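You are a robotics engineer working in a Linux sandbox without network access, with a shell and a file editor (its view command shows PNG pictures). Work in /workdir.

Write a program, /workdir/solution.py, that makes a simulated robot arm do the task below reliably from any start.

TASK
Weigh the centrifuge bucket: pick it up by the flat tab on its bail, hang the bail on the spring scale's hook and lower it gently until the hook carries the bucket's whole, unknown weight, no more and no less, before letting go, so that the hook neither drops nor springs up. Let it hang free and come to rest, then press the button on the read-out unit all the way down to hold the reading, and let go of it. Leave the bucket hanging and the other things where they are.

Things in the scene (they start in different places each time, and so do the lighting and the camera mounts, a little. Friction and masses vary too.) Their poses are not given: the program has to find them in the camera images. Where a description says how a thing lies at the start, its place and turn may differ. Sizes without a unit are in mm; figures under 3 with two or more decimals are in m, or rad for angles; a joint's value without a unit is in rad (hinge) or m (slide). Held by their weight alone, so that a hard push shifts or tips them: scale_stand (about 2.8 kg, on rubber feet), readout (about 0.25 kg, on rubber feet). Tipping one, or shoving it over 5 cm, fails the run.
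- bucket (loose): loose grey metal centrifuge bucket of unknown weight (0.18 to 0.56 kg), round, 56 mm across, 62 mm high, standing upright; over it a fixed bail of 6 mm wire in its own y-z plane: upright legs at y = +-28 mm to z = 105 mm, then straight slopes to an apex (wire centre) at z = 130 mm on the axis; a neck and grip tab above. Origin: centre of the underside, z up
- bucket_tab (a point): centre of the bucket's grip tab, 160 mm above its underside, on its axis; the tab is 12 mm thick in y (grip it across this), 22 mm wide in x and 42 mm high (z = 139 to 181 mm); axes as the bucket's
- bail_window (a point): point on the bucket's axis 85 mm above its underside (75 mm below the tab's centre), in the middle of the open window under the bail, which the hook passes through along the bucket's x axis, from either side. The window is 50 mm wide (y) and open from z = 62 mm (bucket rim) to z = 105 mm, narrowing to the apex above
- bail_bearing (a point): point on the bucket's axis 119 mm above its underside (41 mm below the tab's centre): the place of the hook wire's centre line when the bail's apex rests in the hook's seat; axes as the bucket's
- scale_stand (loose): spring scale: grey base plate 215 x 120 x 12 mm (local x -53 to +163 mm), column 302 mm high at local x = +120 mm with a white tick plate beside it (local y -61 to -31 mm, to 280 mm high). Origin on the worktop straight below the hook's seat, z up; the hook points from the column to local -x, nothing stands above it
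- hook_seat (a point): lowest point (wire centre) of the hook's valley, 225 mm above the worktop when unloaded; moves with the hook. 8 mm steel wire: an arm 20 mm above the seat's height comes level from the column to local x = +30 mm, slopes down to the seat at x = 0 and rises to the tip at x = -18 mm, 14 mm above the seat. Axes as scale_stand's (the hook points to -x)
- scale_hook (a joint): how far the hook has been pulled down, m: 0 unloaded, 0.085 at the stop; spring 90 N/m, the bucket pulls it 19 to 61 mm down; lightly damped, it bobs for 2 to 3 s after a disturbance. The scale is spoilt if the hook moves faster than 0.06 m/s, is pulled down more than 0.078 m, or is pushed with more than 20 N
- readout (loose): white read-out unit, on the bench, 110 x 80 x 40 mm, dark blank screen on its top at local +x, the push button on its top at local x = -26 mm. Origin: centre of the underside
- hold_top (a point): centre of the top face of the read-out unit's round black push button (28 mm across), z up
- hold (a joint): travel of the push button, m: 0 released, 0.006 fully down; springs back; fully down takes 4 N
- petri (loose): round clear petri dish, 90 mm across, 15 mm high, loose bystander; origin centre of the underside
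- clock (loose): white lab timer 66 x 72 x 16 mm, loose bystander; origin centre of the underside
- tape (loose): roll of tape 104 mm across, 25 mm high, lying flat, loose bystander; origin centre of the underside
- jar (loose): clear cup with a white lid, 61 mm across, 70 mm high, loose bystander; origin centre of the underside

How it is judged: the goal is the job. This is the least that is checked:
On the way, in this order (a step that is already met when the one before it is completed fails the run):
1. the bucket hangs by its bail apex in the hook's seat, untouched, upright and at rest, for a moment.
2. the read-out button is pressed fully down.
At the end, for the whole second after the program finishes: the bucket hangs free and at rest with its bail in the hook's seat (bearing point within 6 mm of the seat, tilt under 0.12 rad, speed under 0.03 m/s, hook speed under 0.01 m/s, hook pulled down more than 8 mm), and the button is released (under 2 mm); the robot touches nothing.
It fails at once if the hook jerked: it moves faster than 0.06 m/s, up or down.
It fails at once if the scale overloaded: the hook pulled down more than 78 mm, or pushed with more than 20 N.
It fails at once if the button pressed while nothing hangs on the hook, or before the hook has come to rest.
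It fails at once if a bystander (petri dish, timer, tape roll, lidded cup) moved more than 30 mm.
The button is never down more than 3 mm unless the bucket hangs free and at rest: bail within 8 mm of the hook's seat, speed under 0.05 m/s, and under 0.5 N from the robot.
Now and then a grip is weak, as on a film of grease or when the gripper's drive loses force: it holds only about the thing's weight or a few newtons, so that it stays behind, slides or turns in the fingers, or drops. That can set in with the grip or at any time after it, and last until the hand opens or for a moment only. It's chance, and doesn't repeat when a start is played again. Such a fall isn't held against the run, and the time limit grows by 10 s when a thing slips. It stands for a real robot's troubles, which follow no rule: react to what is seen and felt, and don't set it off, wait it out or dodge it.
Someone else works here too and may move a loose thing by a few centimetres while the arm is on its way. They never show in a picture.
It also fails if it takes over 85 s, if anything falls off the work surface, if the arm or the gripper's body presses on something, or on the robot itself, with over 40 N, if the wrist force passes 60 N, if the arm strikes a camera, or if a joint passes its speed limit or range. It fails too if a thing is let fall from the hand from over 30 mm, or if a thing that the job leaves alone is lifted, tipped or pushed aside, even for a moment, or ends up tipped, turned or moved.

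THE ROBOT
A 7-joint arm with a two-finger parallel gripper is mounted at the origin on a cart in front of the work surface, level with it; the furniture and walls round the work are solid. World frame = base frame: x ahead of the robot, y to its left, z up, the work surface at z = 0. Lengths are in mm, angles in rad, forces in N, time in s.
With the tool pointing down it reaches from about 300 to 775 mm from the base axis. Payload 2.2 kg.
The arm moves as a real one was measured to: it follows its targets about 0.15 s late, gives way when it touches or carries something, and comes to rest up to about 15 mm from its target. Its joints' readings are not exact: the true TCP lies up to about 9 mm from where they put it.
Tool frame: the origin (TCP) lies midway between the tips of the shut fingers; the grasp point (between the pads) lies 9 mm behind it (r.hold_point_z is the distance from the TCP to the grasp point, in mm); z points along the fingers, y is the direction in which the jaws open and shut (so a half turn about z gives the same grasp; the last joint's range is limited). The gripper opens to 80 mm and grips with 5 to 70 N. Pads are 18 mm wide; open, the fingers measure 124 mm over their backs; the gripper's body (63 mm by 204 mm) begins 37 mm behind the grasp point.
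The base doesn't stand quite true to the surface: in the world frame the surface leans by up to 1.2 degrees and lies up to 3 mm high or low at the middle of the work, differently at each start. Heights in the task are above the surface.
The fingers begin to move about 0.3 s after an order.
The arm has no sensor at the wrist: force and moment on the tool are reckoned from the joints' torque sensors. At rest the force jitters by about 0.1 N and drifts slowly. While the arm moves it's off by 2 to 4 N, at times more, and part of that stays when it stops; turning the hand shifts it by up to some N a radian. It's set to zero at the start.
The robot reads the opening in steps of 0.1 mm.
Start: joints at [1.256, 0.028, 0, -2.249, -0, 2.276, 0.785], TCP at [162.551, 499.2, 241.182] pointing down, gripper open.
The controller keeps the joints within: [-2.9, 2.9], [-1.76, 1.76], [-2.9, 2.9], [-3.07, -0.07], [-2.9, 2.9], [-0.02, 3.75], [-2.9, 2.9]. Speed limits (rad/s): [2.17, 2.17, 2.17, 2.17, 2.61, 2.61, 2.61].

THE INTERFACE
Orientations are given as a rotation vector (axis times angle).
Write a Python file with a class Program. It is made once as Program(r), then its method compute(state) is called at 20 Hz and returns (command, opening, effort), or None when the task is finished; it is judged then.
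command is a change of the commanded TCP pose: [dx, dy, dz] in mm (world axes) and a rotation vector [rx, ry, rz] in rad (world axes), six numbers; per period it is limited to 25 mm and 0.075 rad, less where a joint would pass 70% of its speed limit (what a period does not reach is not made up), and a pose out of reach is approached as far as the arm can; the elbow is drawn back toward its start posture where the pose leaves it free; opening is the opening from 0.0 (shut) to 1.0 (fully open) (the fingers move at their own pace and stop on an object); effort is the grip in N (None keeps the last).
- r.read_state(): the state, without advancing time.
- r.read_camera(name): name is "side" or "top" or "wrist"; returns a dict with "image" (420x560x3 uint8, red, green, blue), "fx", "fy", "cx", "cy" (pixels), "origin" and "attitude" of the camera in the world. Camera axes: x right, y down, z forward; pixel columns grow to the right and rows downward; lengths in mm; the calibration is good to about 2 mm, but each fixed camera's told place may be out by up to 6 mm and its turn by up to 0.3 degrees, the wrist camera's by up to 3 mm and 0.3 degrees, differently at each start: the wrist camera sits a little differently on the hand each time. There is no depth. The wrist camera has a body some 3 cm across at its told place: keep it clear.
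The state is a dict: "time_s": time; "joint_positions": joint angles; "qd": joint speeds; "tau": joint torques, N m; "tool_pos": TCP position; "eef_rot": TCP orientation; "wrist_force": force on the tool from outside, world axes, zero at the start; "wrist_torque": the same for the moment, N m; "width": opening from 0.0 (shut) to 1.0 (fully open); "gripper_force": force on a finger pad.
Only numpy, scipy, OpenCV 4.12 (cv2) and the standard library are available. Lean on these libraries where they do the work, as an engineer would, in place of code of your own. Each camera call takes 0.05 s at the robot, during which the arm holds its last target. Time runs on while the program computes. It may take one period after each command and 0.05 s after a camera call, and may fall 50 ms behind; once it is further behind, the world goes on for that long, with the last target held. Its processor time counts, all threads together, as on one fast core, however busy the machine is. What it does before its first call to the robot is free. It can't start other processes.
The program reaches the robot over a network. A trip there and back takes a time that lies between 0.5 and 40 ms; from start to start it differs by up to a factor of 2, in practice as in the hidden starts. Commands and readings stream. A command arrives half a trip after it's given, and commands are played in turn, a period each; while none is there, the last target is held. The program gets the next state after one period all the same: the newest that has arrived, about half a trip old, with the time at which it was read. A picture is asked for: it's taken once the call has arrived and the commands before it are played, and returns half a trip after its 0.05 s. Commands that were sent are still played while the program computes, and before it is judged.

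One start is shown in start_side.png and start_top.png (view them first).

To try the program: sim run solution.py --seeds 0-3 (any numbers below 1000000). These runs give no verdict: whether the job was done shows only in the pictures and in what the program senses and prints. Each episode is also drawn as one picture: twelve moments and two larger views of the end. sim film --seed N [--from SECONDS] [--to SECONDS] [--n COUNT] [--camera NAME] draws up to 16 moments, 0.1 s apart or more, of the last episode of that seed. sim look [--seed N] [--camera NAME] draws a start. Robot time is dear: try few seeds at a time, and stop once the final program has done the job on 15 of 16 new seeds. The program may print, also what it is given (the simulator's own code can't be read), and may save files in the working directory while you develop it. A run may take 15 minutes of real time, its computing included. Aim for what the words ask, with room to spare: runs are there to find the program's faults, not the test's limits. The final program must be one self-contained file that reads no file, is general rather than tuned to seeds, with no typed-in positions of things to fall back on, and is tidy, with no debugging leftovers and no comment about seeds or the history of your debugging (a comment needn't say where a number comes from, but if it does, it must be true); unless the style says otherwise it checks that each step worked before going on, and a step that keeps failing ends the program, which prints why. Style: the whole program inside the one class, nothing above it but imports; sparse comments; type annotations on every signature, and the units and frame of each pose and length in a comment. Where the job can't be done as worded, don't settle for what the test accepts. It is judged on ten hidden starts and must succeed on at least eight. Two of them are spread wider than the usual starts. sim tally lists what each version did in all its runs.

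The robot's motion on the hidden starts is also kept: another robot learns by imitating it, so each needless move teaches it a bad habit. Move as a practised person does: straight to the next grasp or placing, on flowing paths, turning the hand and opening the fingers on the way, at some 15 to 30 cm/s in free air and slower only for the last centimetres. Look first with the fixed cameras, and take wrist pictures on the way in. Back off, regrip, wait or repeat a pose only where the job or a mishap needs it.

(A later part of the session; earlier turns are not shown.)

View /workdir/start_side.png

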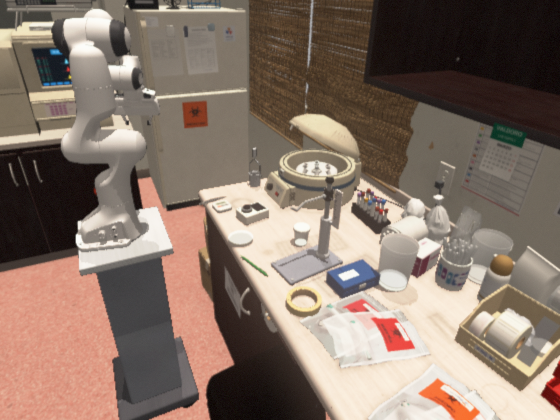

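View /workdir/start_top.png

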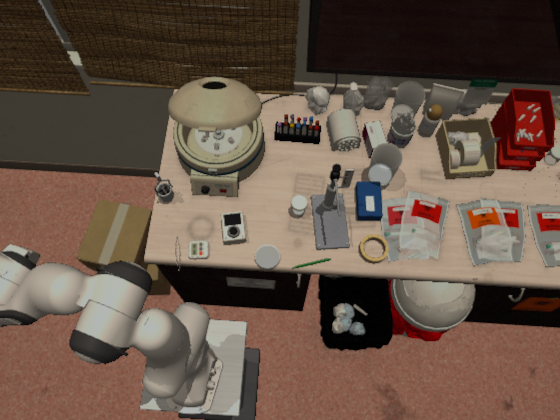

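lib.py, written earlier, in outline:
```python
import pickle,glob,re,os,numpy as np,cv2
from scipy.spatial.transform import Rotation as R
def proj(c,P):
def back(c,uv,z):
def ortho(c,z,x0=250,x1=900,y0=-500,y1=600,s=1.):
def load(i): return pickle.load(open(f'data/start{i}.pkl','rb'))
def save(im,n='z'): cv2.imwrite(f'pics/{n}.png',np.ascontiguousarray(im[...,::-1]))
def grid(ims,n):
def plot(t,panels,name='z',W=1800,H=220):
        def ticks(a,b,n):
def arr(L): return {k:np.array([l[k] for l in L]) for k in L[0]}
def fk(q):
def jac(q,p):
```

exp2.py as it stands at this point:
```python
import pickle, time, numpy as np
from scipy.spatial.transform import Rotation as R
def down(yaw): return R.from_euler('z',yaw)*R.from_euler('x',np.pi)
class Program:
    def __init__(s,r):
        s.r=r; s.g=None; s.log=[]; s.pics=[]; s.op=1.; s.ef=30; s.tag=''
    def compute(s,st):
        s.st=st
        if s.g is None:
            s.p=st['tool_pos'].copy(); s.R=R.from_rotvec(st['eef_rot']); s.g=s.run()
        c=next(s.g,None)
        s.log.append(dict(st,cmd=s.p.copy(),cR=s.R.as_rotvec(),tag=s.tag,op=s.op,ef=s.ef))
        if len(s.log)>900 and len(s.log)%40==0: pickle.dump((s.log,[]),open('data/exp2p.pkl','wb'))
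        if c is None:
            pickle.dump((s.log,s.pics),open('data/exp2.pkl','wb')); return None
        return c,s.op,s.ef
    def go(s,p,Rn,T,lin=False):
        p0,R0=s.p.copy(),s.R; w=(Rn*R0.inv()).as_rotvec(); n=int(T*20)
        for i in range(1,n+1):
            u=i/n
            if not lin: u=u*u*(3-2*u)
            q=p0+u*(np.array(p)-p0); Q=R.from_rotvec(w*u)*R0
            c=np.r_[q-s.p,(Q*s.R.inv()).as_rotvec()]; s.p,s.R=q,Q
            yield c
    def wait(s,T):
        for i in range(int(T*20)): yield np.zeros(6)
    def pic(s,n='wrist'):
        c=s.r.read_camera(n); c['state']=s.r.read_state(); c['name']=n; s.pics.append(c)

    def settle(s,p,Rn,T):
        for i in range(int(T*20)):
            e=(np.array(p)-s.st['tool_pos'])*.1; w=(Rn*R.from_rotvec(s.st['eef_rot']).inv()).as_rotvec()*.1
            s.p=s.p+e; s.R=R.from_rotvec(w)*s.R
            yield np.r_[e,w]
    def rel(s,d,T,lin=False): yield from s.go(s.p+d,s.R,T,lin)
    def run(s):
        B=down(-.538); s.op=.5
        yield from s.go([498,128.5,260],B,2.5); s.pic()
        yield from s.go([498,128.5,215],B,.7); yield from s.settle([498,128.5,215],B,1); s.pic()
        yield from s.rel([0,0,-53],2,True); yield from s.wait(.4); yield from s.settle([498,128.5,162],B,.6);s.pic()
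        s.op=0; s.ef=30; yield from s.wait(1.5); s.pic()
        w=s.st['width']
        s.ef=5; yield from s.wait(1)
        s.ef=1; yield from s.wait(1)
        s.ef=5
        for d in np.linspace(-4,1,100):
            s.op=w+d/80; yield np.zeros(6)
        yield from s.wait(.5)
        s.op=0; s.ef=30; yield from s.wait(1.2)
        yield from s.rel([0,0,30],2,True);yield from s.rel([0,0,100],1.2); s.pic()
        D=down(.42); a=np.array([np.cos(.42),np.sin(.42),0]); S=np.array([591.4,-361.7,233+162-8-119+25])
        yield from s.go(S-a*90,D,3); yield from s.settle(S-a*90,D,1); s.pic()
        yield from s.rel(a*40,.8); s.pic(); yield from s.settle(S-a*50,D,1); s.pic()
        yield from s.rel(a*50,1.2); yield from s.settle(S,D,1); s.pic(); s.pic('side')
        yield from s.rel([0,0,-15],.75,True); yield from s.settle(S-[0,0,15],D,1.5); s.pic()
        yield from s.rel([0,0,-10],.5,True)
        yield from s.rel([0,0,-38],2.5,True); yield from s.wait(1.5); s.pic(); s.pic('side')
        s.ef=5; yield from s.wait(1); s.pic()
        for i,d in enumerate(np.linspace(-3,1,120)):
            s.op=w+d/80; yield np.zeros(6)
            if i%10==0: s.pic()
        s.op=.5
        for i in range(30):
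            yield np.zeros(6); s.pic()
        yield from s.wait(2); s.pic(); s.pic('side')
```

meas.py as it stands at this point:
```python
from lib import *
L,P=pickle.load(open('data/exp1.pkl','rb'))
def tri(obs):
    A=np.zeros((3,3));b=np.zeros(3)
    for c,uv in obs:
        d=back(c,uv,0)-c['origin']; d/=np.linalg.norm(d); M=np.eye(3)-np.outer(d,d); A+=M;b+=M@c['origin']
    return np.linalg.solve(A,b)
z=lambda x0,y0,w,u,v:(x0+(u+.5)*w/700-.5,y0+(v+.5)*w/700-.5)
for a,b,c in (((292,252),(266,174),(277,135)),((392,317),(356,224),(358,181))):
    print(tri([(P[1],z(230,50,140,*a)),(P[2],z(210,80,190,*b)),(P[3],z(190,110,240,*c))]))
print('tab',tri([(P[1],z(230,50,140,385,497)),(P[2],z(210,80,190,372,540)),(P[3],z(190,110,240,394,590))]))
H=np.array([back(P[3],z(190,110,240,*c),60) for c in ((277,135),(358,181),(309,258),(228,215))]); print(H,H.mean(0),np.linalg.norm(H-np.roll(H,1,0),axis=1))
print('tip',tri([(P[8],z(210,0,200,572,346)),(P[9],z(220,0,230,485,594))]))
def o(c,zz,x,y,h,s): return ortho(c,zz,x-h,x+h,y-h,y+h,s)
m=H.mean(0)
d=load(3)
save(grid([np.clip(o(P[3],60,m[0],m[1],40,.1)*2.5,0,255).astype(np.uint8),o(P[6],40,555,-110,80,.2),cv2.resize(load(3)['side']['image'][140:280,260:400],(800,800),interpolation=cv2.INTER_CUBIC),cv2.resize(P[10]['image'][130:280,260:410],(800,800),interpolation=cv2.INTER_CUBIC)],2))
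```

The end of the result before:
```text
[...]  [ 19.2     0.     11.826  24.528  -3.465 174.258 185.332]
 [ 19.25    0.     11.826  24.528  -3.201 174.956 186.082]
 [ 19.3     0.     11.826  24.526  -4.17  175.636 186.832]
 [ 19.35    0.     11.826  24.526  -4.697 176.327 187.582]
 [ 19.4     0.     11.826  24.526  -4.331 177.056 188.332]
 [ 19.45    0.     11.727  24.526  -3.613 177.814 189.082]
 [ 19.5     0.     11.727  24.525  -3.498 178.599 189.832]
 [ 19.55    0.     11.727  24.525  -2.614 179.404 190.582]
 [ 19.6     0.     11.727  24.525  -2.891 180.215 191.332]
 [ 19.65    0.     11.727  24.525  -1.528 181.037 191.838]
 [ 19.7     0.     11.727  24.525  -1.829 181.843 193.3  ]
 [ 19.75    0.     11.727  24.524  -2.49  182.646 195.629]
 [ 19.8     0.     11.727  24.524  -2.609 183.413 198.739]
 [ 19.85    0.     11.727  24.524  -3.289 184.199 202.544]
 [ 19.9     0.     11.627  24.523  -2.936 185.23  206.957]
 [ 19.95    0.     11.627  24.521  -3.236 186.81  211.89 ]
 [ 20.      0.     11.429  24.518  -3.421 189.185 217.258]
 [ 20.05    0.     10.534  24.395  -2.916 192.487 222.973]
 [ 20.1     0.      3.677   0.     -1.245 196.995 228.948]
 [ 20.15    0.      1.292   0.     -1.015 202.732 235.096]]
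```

```bash
cd /workdir; cat > vis.py <<'E'
import time
from collections.abc import Generator, Iterable, Sequence

import cv2
import numpy as np
from scipy.spatial.transform import Rotation


class Program:
    # ---------------------------------------------------------------- geometry

    @staticmethod
    def pose(position: Sequence[float], turn: Sequence[float] = (0.0, 0.0, 0.0)) -> np.ndarray:
        # position in mm and rotation vector in rad, both in the parent frame
        matrix = np.eye(4)
        matrix[:3, :3] = cv2.Rodrigues(np.array(turn, float))[0]
        matrix[:3, 3] = position
        return matrix

    @staticmethod
    def turn_of(pose: np.ndarray) -> np.ndarray:
        return Rotation.from_matrix(pose[:3, :3]).as_rotvec()

    @staticmethod
    def yaw_of(pose: np.ndarray) -> float:
        return float(np.arctan2(pose[1, 0], pose[0, 0]))

    @staticmethod
    def apply(pose: np.ndarray, points: np.ndarray | Sequence[float]) -> np.ndarray:
        return np.asarray(points, float) @ pose[:3, :3].T + pose[:3, 3]

    @staticmethod
    def build_shapes() -> dict[str, list[list[np.ndarray]]]:
        # Convex parts as point clouds (mm, the thing's own frame), in layers from front to back.
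        k = np.arange(160) + 0.5
        height = 1 - k / 80
        ball = np.c_[np.sqrt(1 - height**2) * np.cos(2.39996 * k), np.sqrt(1 - height**2) * np.sin(2.39996 * k), height]
        angle = np.linspace(0, 2 * np.pi, 40, endpoint=False)

        def wire(radius: float, *path: tuple[float, float, float]) -> list[np.ndarray]:
            return [np.r_[ball * radius + a, ball * radius + b] for a, b in zip(path, path[1:])]

        def drum(x: float, y: float, radius: float, *levels: float) -> np.ndarray:
            return np.vstack([np.c_[x + radius * np.cos(angle), y + radius * np.sin(angle), 0 * angle + z] for z in levels])

        def box(xs: Sequence[float], ys: Sequence[float], zs: Sequence[float]) -> np.ndarray:
            return np.array([(x, y, z) for x in xs for y in ys for z in zs], float)

        tab = (box((-8, 8), (-3, 3), (142, 178))[:, None] + 3 * ball[::3]).reshape(-1, 3)
        bail = wire(3, (0, -31, 56), (0, -28, 105), (0, 0, 130), (0, 28, 105), (0, 31, 56))
        holes = [drum(x, y, 6.6, 54) for x in (-8.85, 8.85) for y in (-8.85, 8.85)]
        hook = wire(4, (-18, 0, 239), (0, 0, 225), (30, 0, 245), (105, 0, 245))
        plate = box((-52.5, 162.5), (-60, 60), (2, 12))
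        column = [drum(120, 0, 18, 12, 150), drum(120, 0, 9, 150, 290), drum(120, 0, 15, 290, 302), drum(120, 0, 16, 228, 262)]
        screen = box((4, 48), (-30, 30), (40,))
        return {
            "bucket": [[tab, *bail], holes, [drum(0, 0, 28, 62)], [drum(0, 0, 27, 2, 60)]],
            "stand": [hook + column, [plate]],
            "hook": [hook, [plate]],
            "readout": [[drum(-26, 0, 14, 52), screen], [drum(-26, 0, 22, 40, 44)], [box((-55, 55), (-40, 40), (2, 38))]],
        }

    # ---------------------------------------------------------------- vision

    @staticmethod
    def digest(shot: dict) -> dict:
        # Log brightness and boosted colour differences, so that shadows count for little.
        logs = cv2.LUT(shot["image"], np.log(np.arange(256, dtype=np.float32) + 25))
        mix = np.array([[0.33, 0.34, 0.33], [1.6, 0, -1.6], [-0.8, 1.6, -0.8]], np.float32)
        return {
            "image": cv2.GaussianBlur(cv2.transform(logs, mix), (0, 0), 0.8),
            "focal": np.array([shot["fx"], shot["fy"]]),  # px
            "centre": np.array([shot["cx"], shot["cy"]]),  # px
            "pose": Program.pose(shot["origin"], shot["attitude"]),  # camera in the world, mm
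            "screen": np.full(logs.shape[:2], np.inf, np.float32),  # depth of what hides each pixel, mm
        }

    @staticmethod
    def with_edges(view: dict, shrink: int) -> dict:
        # A copy at reduced size with a map of edge directions (doubled angles, strength 0 to 1).
        image = cv2.resize(view["image"], None, fx=1 / shrink, fy=1 / shrink, interpolation=cv2.INTER_AREA)
        gx, gy = cv2.Scharr(image, -1, 1, 0, scale=1 / 32), cv2.Scharr(image, -1, 0, 1, scale=1 / 32)
        total = np.ones((1, 3), np.float32)
        xx, yy, xy = (cv2.transform(product, total) for product in (gx * gx, gy * gy, gx * gy))
        edges = np.dstack([xx - yy, 2 * xy]) / (xx + yy + 0.03**2)[..., None]
        return dict(view, image=image, focal=view["focal"] / shrink, centre=(view["centre"] + 0.5) / shrink - 0.5,
                    screen=view["screen"][::shrink, ::shrink], edges=cv2.GaussianBlur(edges, (0, 0), 0.6))

    def project(self, view: dict, pose: np.ndarray, points: np.ndarray) -> tuple[np.ndarray, np.ndarray]:
        # points: mm in the frame `pose`; returns pixels and depths (mm)
        local = self.apply(np.linalg.solve(view["pose"], pose), points)
        depth = np.maximum(local[..., 2], 5.0)
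        return local[..., :2] / depth[..., None] * view["focal"] + view["centre"], depth

    def outline(self, view: dict, name: str, pose: np.ndarray, spacing: float) -> tuple[np.ndarray, np.ndarray, np.ndarray]:
        # Visible contour, every `spacing` px: points (mm, the thing's frame), pixels, outward normals.
        covered = np.zeros(view["screen"].shape, np.uint8)
        limit = np.array(covered.shape[::-1]) - 1
        found = []
        for layer in self.shapes[name]:
            rows = []
            for part in layer:
                pixels = self.project(view, pose, part)[0].astype(np.float32)
                ring = cv2.convexHull(pixels, returnPoints=False)[:, 0]
                cv2.fillConvexPoly(covered, np.rint(pixels[ring] * 8).astype(np.int32), 1, cv2.LINE_8, 3)
                after = np.roll(ring, -1)
                sides = pixels[after] - pixels[ring]
                lengths = np.hypot(*sides.T) + 1e-6
                ends = np.cumsum(lengths)
                at = np.arange(spacing / 2, ends[-1], max(spacing, ends[-1] / 400))
                i = np.searchsorted(ends, at)
                share = ((ends[i] - at) / lengths[i])[:, None]
                rows.append(np.c_[share * part[ring[i]] + (1 - share) * part[after[i]], sides[i, ::-1] * (1, -1) / lengths[i, None]])
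            rows = np.vstack(rows)
            pixels, depth = self.project(view, pose, rows[:, :3])
            u, v = np.clip(np.rint(pixels + 1.6 * rows[:, 3:]), 0, limit).astype(int).T
            seen = (covered[v, u] == 0) & (depth < view["screen"][v, u]) & np.all((pixels > 2) & (pixels < limit - 2), axis=1)
            found.append(np.c_[rows, pixels][seen])
        found = np.vstack(found)
        return found[:, :3], found[:, 5:], found[:, 3:5]

    def slide(self, view: dict, name: str, pose: np.ndarray, reach: float, step: float) -> tuple[float, np.ndarray]:
        # Best match of the outline among level shifts of up to `reach` mm: its score and its pose.
        points, pixels, normals = self.outline(view, name, pose, 2.0)
        if len(points) < 12:
            return 0.0, pose
        grid = np.arange(-reach, reach + step / 2, step)
        shifts = np.stack(np.meshgrid(grid, grid), -1).reshape(-1, 2).astype(np.float32)
        flow = np.stack([self.project(view, self.pose(axis) @ pose, points)[0] - pixels for axis in np.eye(3)[:2]])
        moved = (shifts @ flow.reshape(2, -1).astype(np.float32)).reshape(len(shifts), -1, 2) + pixels.astype(np.float32)
        edges = cv2.remap(view["edges"], moved, None, cv2.INTER_LINEAR)
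        wanted = np.c_[normals[:, 0] ** 2 - normals[:, 1] ** 2, 2 * normals[:, 0] * normals[:, 1]].astype(np.float32)
        scores = edges.reshape(len(shifts), -1) @ wanted.ravel() / len(points)
        best = scores.argmax()
        return float(scores[best]), self.pose((*shifts[best], 0)) @ pose

    def edge_rows(self, view: dict, name: str, pose: np.ndarray, span: int) -> tuple[np.ndarray, np.ndarray, np.ndarray]:
        # Per contour point: px it moves per twist of the thing, px to the nearest edge, that edge's strength.
        points, pixels, normals = self.outline(view, name, pose, 4.0)
        if not len(points):
            return np.zeros((0, 6)), np.zeros(0), np.zeros(0)
        offsets = np.arange(-span - 2, span + 3)
        probes = (pixels[:, None] + offsets[:, None] * normals[:, None]).astype(np.float32)
        profile = cv2.remap(view["image"], probes, None, cv2.INTER_LINEAR, borderMode=cv2.BORDER_REPLICATE)
        slope = np.linalg.norm(profile[:, 2:] - profile[:, :-2], axis=2) / 2
        before, here, after = slope[:, :-2], slope[:, 1:-1], slope[:, 2:]
        strength = np.where((here >= before) & (here > after), here**2 / (here**2 + 0.03**2), 0)
        pick = np.arange(len(points)), (strength * np.exp(-((offsets[2:-2] / span) ** 2))).argmax(1)
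        bend = np.minimum(before[pick] - 2 * here[pick] + after[pick], -1e-6)
        gaps = pick[1] - span + np.clip((before[pick] - after[pick]) / (2 * bend), -0.5, 0.5)
        relative = np.linalg.solve(view["pose"], pose)
        local = self.apply(relative, points)
        across = normals * view["focal"] / local[:, 2:]
        pull = np.c_[across, -(across * local[:, :2]).sum(1) / local[:, 2]] @ relative[:3, :3]
        return np.c_[pull, np.cross(points, pull)], gaps, strength[pick]

    def fit(self, views: Sequence[dict], name: str, pose: np.ndarray, prior: np.ndarray, spread: np.ndarray, spans: Iterable[int]) -> Generator[None, None, tuple[np.ndarray, float]]:
        # Robust least squares of the outline on the pictures' edges. `spread` maps unit noise to the prior's
        # twist (mm, rad, the thing's frame). Also returns the share of the last view's outline that lies on edges.
        stiffness = np.linalg.inv(spread @ spread.T)
        for span in spans:
            rows = []
            for view in views:
                rows.append(self.edge_rows(view, name, pose, span))
                yield from self.breathe()
            jacobian, gaps, strength = (np.concatenate(column) for column in zip(*rows))
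            away = np.linalg.solve(pose, prior)
            twist = np.zeros(6)
            for width in np.geomspace(span, max(span / 5, 0.6), 6):
                weighted = jacobian.T * (strength / (1 + ((gaps - jacobian @ twist) / width) ** 2) ** 2)
                twist = np.linalg.solve(weighted @ jacobian + stiffness, weighted @ gaps + stiffness @ np.r_[away[:3, 3], self.turn_of(away)])
            pose = pose @ self.pose(twist[:3], twist[3:])
        jacobian, gaps, strength = rows[-1]
        return pose, float(np.sum((abs(gaps - jacobian @ twist) < 1.0) & (strength > 0.3)) / max(len(gaps), 40))

    def propose(self, view: dict, name: str) -> Generator[None, None, list[np.ndarray]]:
        # Likely world poses within the arm's reach, by matching a light-and-dark sketch on a plan view.
        cell = 4.0  # mm
        height, size, yaws = {"bucket": (58, 44, 1), "stand": (12, 140, 24), "readout": (42, 68, 24)}[name]  # mm, mm, count
        x, y = np.meshgrid(np.arange(100, 1000, cell), np.arange(-860, 860, cell))
        pixels = self.project(view, np.eye(4), np.dstack([x, y, 0 * x + height]))[0]
        plan = cv2.remap(view["image"][..., 0], pixels.astype(np.float32), None, cv2.INTER_LINEAR, borderMode=cv2.BORDER_REPLICATE)
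        ...
E
python3 - <<'E'
s=open('vis.py').read()
s=s[:s.index('    def propose')]+'''    def propose(self, view: dict, name: str) -> Generator[None, None, list[np.ndarray]]:
        # Likely world poses within the arm's reach, from a light-and-dark sketch matched on a plan view.
        cell = 4.0  # mm
        level, half, turns, middle = {"bucket": (58, 10, 1, 0), "stand": (12, 34, 36, 55), "readout": (42, 14, 24, 0)}[name]  # mm, cells, count, mm
        x, y = np.meshgrid(np.arange(150, 950, cell), np.arange(-860, 860, cell))
        pixels = self.project(view, np.eye(4), np.dstack([x, y, 0 * x + level]))[0].astype(np.float32)
        plan = cv2.remap(view["image"][..., 0], pixels, None, cv2.INTER_LINEAR, borderMode=cv2.BORDER_REPLICATE)
        x, y = x[half:-half, half:-half], y[half:-half, half:-half]
        u, v = np.meshgrid(*[np.arange(-half, half + 1) * cell] * 2)
        yaws = np.arange(turns) * 2 * np.pi / turns
        maps = []
        for yaw in yaws:
            a, b = u * np.cos(yaw) + v * np.sin(yaw), v * np.cos(yaw) - u * np.sin(yaw)
            if name == "bucket":
                dark, known = np.hypot(a, b) < 23, np.hypot(a, b) < 40
            elif name == "stand":
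                dark, known = (abs(a) < 108) & (abs(b) < 60), (abs(a) < 124) & (abs(b) < 76) & ((abs(a) > 84) | (abs(b) > 36))
            else:
                dark, known = (np.hypot(a + 26, b) < 20) | ((abs(a - 26) < 22) & (abs(b) < 30)), (abs(a) < 55) & (abs(b) < 40)
            sketch = np.where(known, dark[known].mean() - dark, 0).astype(np.float32)
            maps.append(cv2.matchTemplate(plan, sketch, cv2.TM_CCORR_NORMED) if False else cv2.matchTemplate(plan, sketch, cv2.TM_CCOEFF_NORMED))
            yield from self.breathe()
        score, turn = np.max(maps, 0), np.argmax(maps, 0)
        score[(np.hypot(x, y) < 300) | (np.hypot(x, y) > 850) | (score < cv2.dilate(score, np.ones((9, 9), np.uint8)))] = -1
        best = np.argsort(score, axis=None)[::-1][:8]
        return [self.pose((x.flat[i], y.flat[i], 0), (0, 0, yaws[turn.flat[i]])) @ self.pose((-middle, 0, 0)) for i in best]

    def breathe(self):
        return
        yield
    def __init__(self, r=None): self.shapes=self.build_shapes()
'''
open('vis.py','w').write(s)
E
cat >> lib.py <<'E'
def run(g):
    try:
        while True: next(g)
    except StopIteration as e: return e.value
def draw(p,shot,items,box=None,k=3,g=1.):
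    im=cv2.resize(np.clip(shot['image']*float(g),0,255).astype(np.uint8),None,fx=k,fy=k,interpolation=cv2.INTER_CUBIC); v=p.digest(shot)
    for i,(n,T) in enumerate(items):
        for u in p.outline(v,n,T,4.)[1]: cv2.circle(im,tuple(np.rint(((u+.5)*k-.5)*8).astype(int)),8,[(255,0,0),(0,255,0),(0,0,255)][i%3],-1,cv2.LINE_AA,3)
    if box is not None:
        x,y,w,h=[int(a*k) for a in box]; im=np.pad(im,((1000,1000),(1000,1000),(0,0)))[y+1000:y+h+1000,x+1000:x+w+1000]
    return im
def show(p,T): return np.r_[T[:3,3],T[:2,2]*1000,p.yaw_of(T)].round(3)
np.set_printoptions(suppress=True,linewidth=170,precision=3)
E
cat > t1.py <<'E'
from lib import *; from vis import Program; import time
p=Program(); L,P=pickle.load(open('data/exp2.pkl','rb')); L1,P1=pickle.load(open('data/exp1.pkl','rb'))
S=np.diag([20,20,8,.015,.015,.2])
def dg(s):
    v=p.digest(s); v['screen'][345:]=0; return v
T0=p.pose((498,128.5,7),(0,0,-.538))
sh=P1[:4]+P[:3]; V=[dg(s) for s in sh]
for v in V:
    t=time.time();T,q=run(p.fit([v],'bucket',T0,T0,S,(8,4,3))); print(show(p,T),q,time.time()-t)
T,q=run(p.fit(V,'bucket',T0,T0,S,(8,4,3,2))); print(show(p,T),q)
ims=[draw(p,P[2],[('bucket',T)],(190,110,240,310),3,2),draw(p,P1[2],[('bucket',T)],(190,40,240,310),3,2)]
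T0=p.pose((591.4,-361.7,8),(0,0,.42)); sh=P1[8:10]+P[5:9]+P[10:11]; V=[dg(s) for s in sh]
for v in V:
    t=time.time();T,q=run(p.fit([v],'hook',T0,T0,S,(8,4,3))); print(show(p,T),p.apply(T,(0,0,225)),q,time.time()-t)
T,q=run(p.fit(V,'hook',T0,T0,S,(8,4,3,2))); print(show(p,T),p.apply(T,(0,0,225)),q)
ims+=[draw(p,P[6],[('hook',T)],(180,0,240,310),3,2),draw(p,P[8],[('hook',T)],(180,40,240,310),3,2)]
d=load(0)
Tr=run(p.propose(p.digest(d['top']),'readout'))[0]; v=dg(P1[6]); s,Tr=p.slide(p.with_edges(v,3),'readout',Tr,30,2)
Tr,q=run(p.fit([v],'readout',Tr,Tr,S,(8,4,3,2))); print(show(p,Tr),q,s)
ims+=[draw(p,P1[6],[('readout',Tr)],(180,0,240,310),3,1.5),draw(p,d['side'],[('stand',T),('readout',Tr)],(250,135,120,155),6)]
save(grid(ims,3))
E
python3 t1.py
```

View /workdir/pics/z.png

```text
[498.722 126.519   9.368 -14.843  -5.633  -0.537] 0.7151162790697675 0.014990091323852539
[498.686 126.347   9.197 -15.425  -3.435  -0.537] 0.6857142857142857 0.013006448745727539
[499.022 128.154   9.094 -23.423  -7.348  -0.55 ] 0.6291666666666667 0.01347208023071289
[501.246 129.755   9.673 -41.775  -9.928  -0.54 ] 0.5524691358024691 0.012403488159179688
[500.762 128.888   7.602 -39.524   3.095  -0.546] 0.6230769230769231 0.011420965194702148
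[498.169 130.12    3.347 -12.581  -3.376  -0.533] 0.43037974683544306 0.011474847793579102
[494.766 132.414   0.048  20.221 -15.58   -0.545] 0.4657534246575342 0.012098073959350586
[498.836 129.246   7.029  -6.853  -3.482  -0.541] 0.1994949494949495
[ 590.115 -363.153    3.873    4.249    1.148    0.395] [ 591.071 -362.895  228.87 ] 0.7791411042944786 0.0061533451080322266
[ 590.446 -362.716    4.91     2.536    0.152    0.395] [ 591.017 -362.682  229.909] 0.8878048780487805 0.005483388900756836
[ 590.088 -362.792    3.41     7.687    0.686    0.394] [ 591.818 -362.638  228.403] 0.8396946564885496 0.005421638488769531
[ 590.074 -362.492    3.821    3.615    0.989    0.397] [ 590.887 -362.269  228.82 ] 0.8716814159292036 0.005852222442626953
[ 590.217 -362.583    3.919    2.437    1.295    0.392] [ 590.765 -362.291  228.918] 0.8063063063063063 0.005506277084350586
[ 590.1   -362.248    4.338   -4.676    0.453    0.395] [ 589.048 -362.147  229.336] 0.8540372670807453 0.00610804557800293
[ 590.426 -361.879    4.435   -0.47     2.096    0.394] [ 590.32  -361.408  229.435] 0.8054711246200608 0.009095430374145508
[ 590.128 -362.584    3.661    2.08     2.558    0.399] [ 590.596 -362.009  228.66 ] 0.5632530120481928
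[ 540.504 -126.817    1.611   -8.104    7.052   -0.18 ] 0.7106227106227107 0.6862229108810425
```

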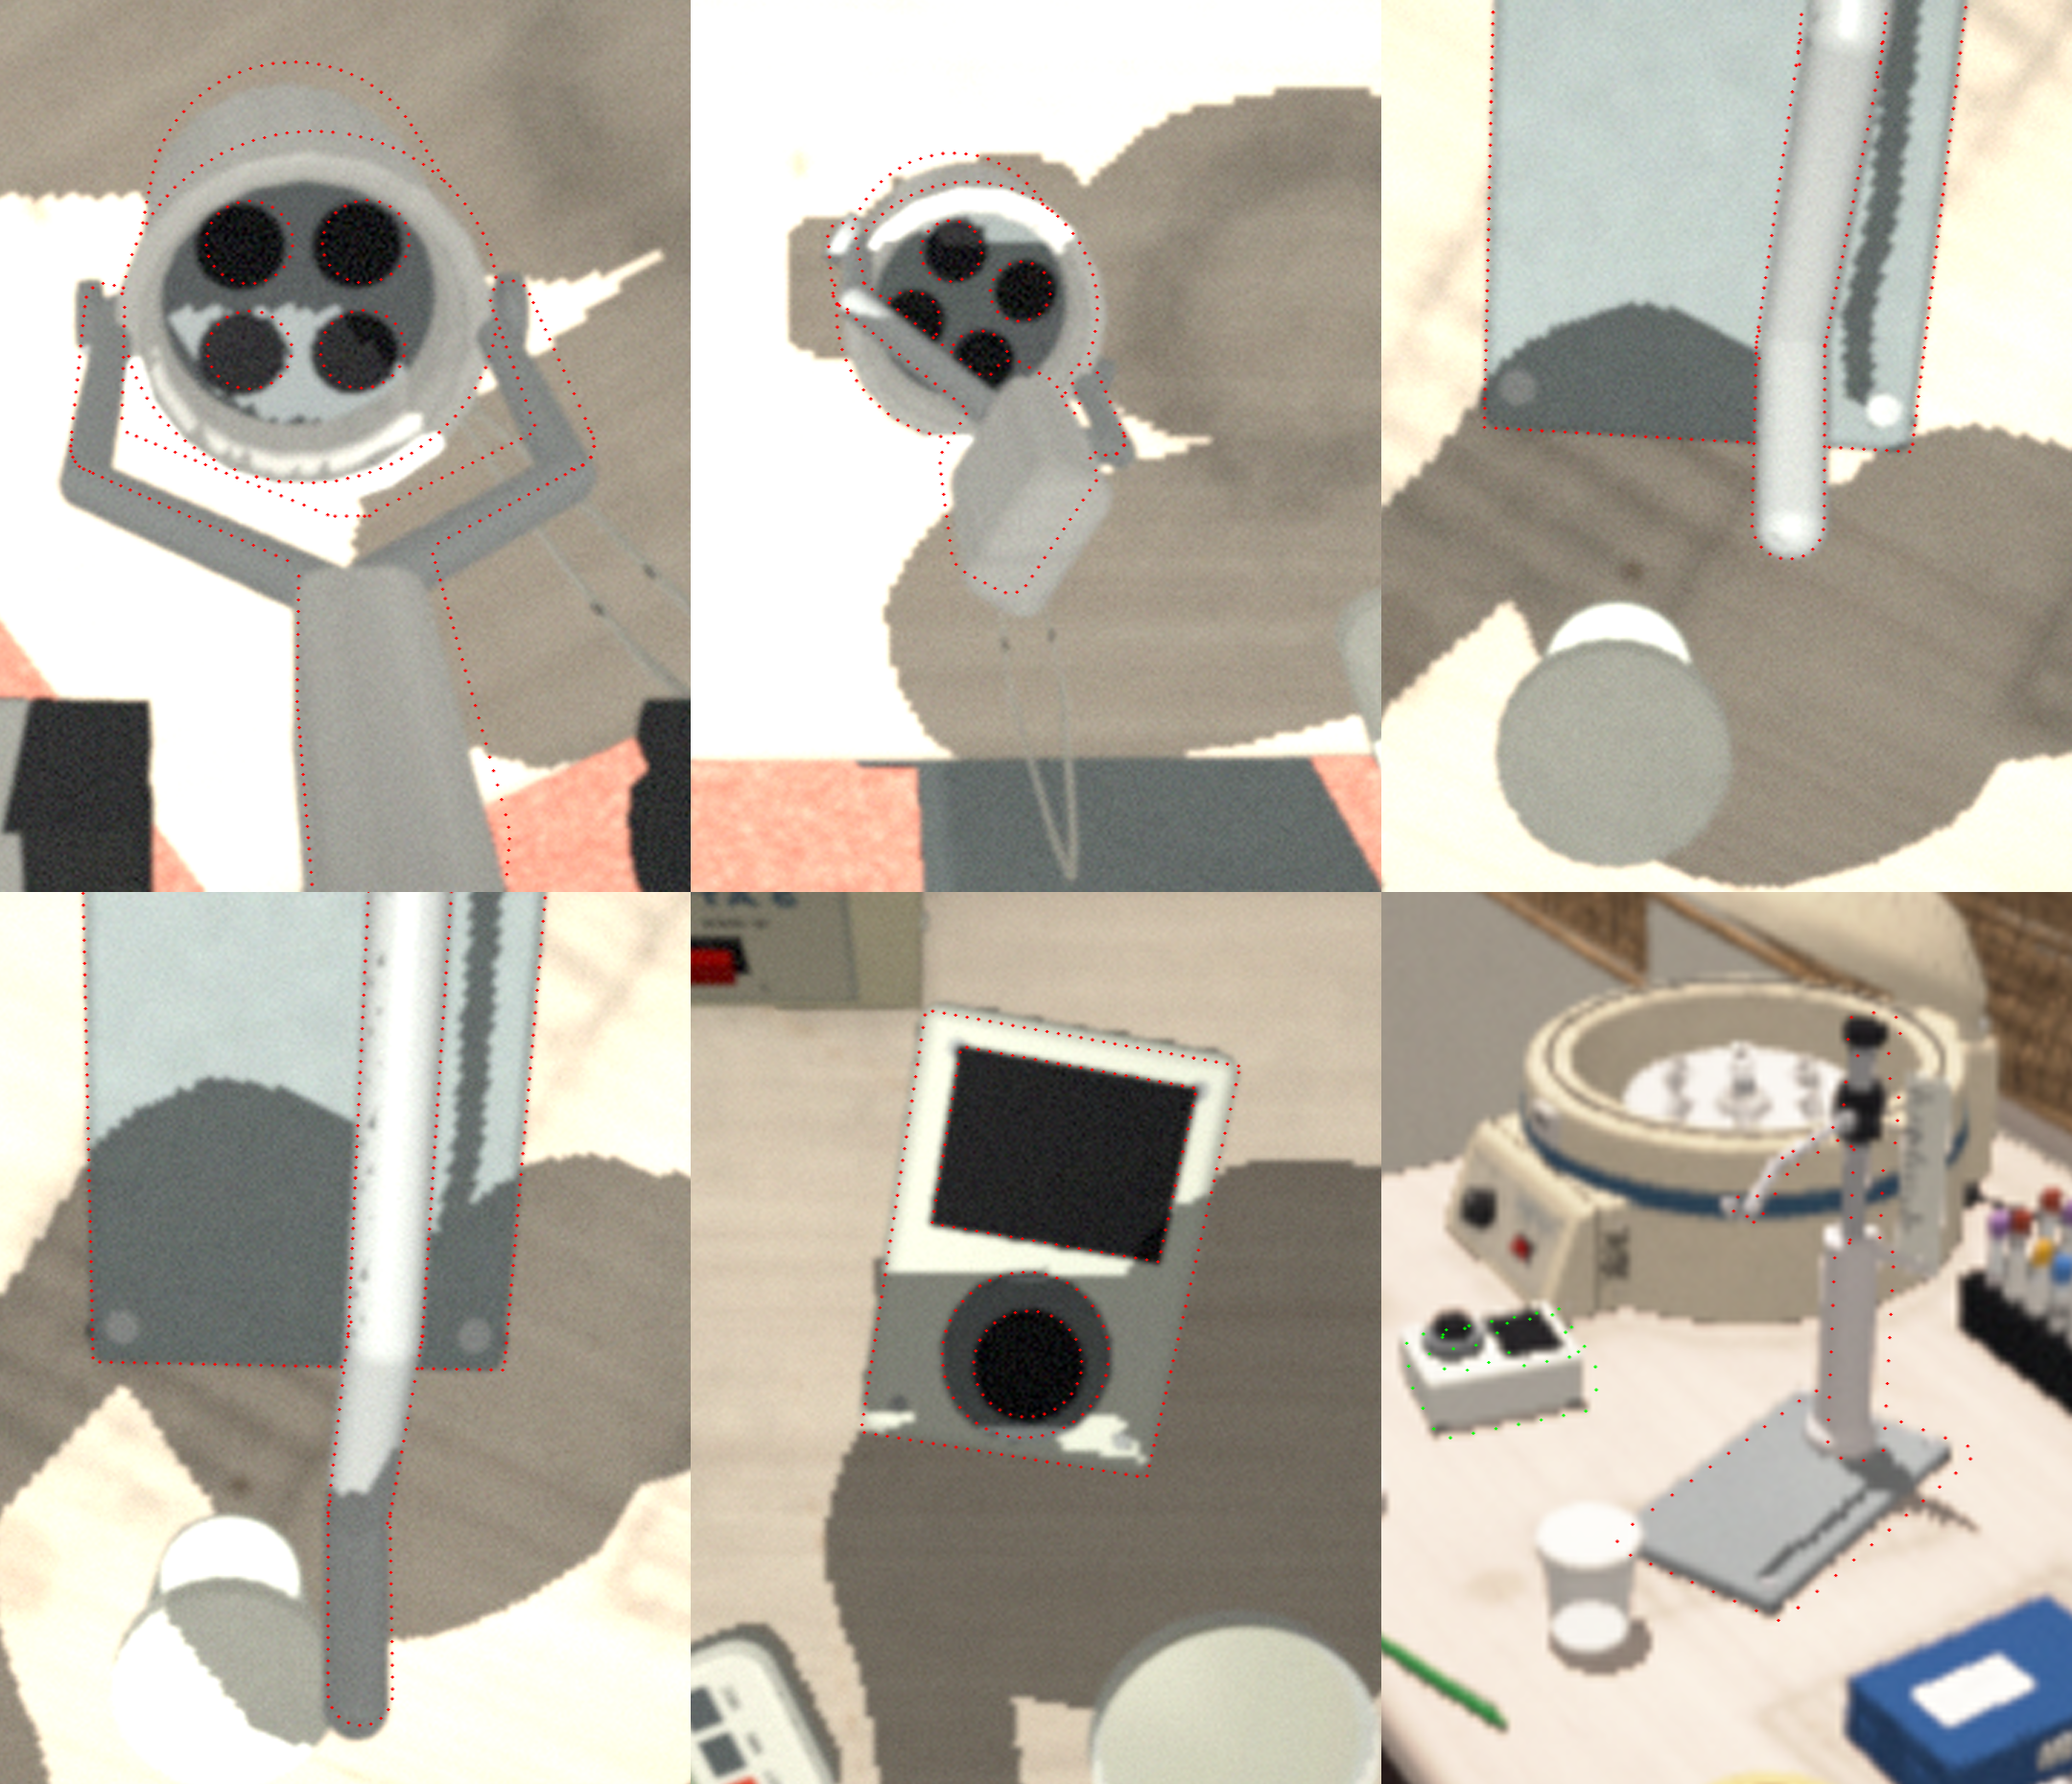

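```bash
cd /workdir; cat > t2.py <<'E'
from lib import *; import vis,re,sys
src=open('vis.py').read()
L,P=pickle.load(open('data/exp2.pkl','rb')); L1,P1=pickle.load(open('data/exp1.pkl','rb'))
base=dict(hz=48,hs=8.85,hr=6.6,ly=31,lz=56,rr=28,rz=61,br=26,bz=4,ir=22,iz=50,tb=3)
def mk(a):
    s=src.replace('wire(3, (0, -31, 56), (0, -28, 105), (0, 0, 130), (0, 28, 105), (0, 31, 56))','wire(3, (0, -{ly}, {lz}), (0, -28, 105), (0, 0, 130), (0, 28, 105), (0, {ly}, {lz}))'.format(**a))
    s=s.replace('[drum(x, y, 6.6, 54) for x in (-8.85, 8.85) for y in (-8.85, 8.85)]','[drum(x, y, {hr}, {hz}) for x in (-{hs}, {hs}) for y in (-{hs}, {hs})]'.format(**a))
    s=s.replace('[drum(0, 0, 28, 62)], [drum(0, 0, 27, 2, 60)]','[drum(0, 0, {rr}, {rz})], [drum(0, 0, {br}, {bz}, 56)]'.format(**a))
    s=s.replace('box((-8, 8), (-3, 3), (142, 178))[:, None] + 3 *','box((-11+{tb}, 11-{tb}), (-6+{tb}, 6-{tb}), (139+{tb}, 181-{tb}))[:, None] + {tb} *'.format(**a))
    d={}; exec(s,d); return d['Program']()
p=mk(base)
def dg(s):
    v=p.digest(s); v['screen'][345:]=0; return v
sh=[P1[1],P1[2],P1[3]]+P[:5]; V=[dg(s) for s in sh]
S=np.diag([20,20,8,.02,.02,.2]); T0=p.pose((498,128.5,7),(0,0,-.538))
Ts=[run(p.fit([v],'bucket',T0,T0,S,(12,8,4,3)))[0] for v in V]
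def ev(a,keep=False):
    p=mk(a); c=0
    for i,v in enumerate(V):
        T,q=run(p.fit([v],'bucket',Ts[i],T0,S,(5,3))); J,g,s=p.edge_rows(v,'bucket',T,4); c+=np.mean(s*np.exp(-g**2/2))
        if keep: Ts[i]=T
    return c/len(V)
a=dict(base)
for it in range(4):
    for k,st in dict(hz=2,hs=.15,hr=.15,ly=1,rr=.5,rz=1,br=1,bz=2,tb=.7,lz=3).items():
        c=[(ev(dict(a,**{k:a[k]+st*m/(1+it//2)})),a[k]+st*m/(1+it//2)) for m in (-2,-1,0,1,2) if a[k]+st*m>0]; a[k]=round(max(c)[1],2); ev(a,True)
    print(max(c)[0],a)
p=mk(a)
for T in Ts: print(show(p,T),p.apply(T,(0,0,119)))
save(grid([draw(p,sh[i],[('bucket',Ts[i])],(190,70,240,310),3,1.7) for i in (1,2,3,4,5,6)],3))
E
python3 t2.py
```

View /workdir/pics/z.png

```text
0.6178038543230082 {'hz': 46.0, 'hs': 9.15, 'hr': 6.75, 'ly': 29.0, 'lz': 62.0, 'rr': 28.0, 'rz': 62.0, 'br': 26.0, 'bz': 4.0, 'ir': 22, 'iz': 50, 'tb': 3.0}
0.6189000679444475 {'hz': 46.0, 'hs': 9.15, 'hr': 6.75, 'ly': 29.0, 'lz': 62.0, 'rr': 28.0, 'rz': 61.0, 'br': 26.0, 'bz': 6.0, 'ir': 22, 'iz': 50, 'tb': 3.0}
0.6225173168650711 {'hz': 46.0, 'hs': 9.15, 'hr': 6.75, 'ly': 28.5, 'lz': 62.0, 'rr': 28.0, 'rz': 62.0, 'br': 26.0, 'bz': 5.0, 'ir': 22, 'iz': 50, 'tb': 2.65}
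0.6239903316035753 {'hz': 47.0, 'hs': 9.15, 'hr': 6.75, 'ly': 28.5, 'lz': 62.0, 'rr': 28.0, 'rz': 62.0, 'br': 26.0, 'bz': 7.0, 'ir': 22, 'iz': 50, 'tb': 2.65}
[498.741 126.163   8.69  -17.192  -1.986  -0.537] [496.696 125.926 127.672]
[498.322 127.924   9.665 -17.081  -5.49   -0.542] [496.289 127.271 128.646]
[498.176 129.001  10.421 -18.201  -5.801  -0.538] [496.011 128.311 129.4  ]
[498.645 129.396   9.252 -18.259  -3.271  -0.537] [496.472 129.007 128.231]
[498.565 130.062  10.179 -20.578  -1.519  -0.539] [496.116 129.881 129.153]
[492.659 133.043   3.663  50.396 -24.336  -0.532] [498.657 130.147 122.477]
[495.042 130.122   0.355  12.783  -8.967  -0.556] [496.563 129.055 119.341]
[492.8   132.53   -8.266  28.929  16.58   -0.493] [496.242 134.503 110.668]
```

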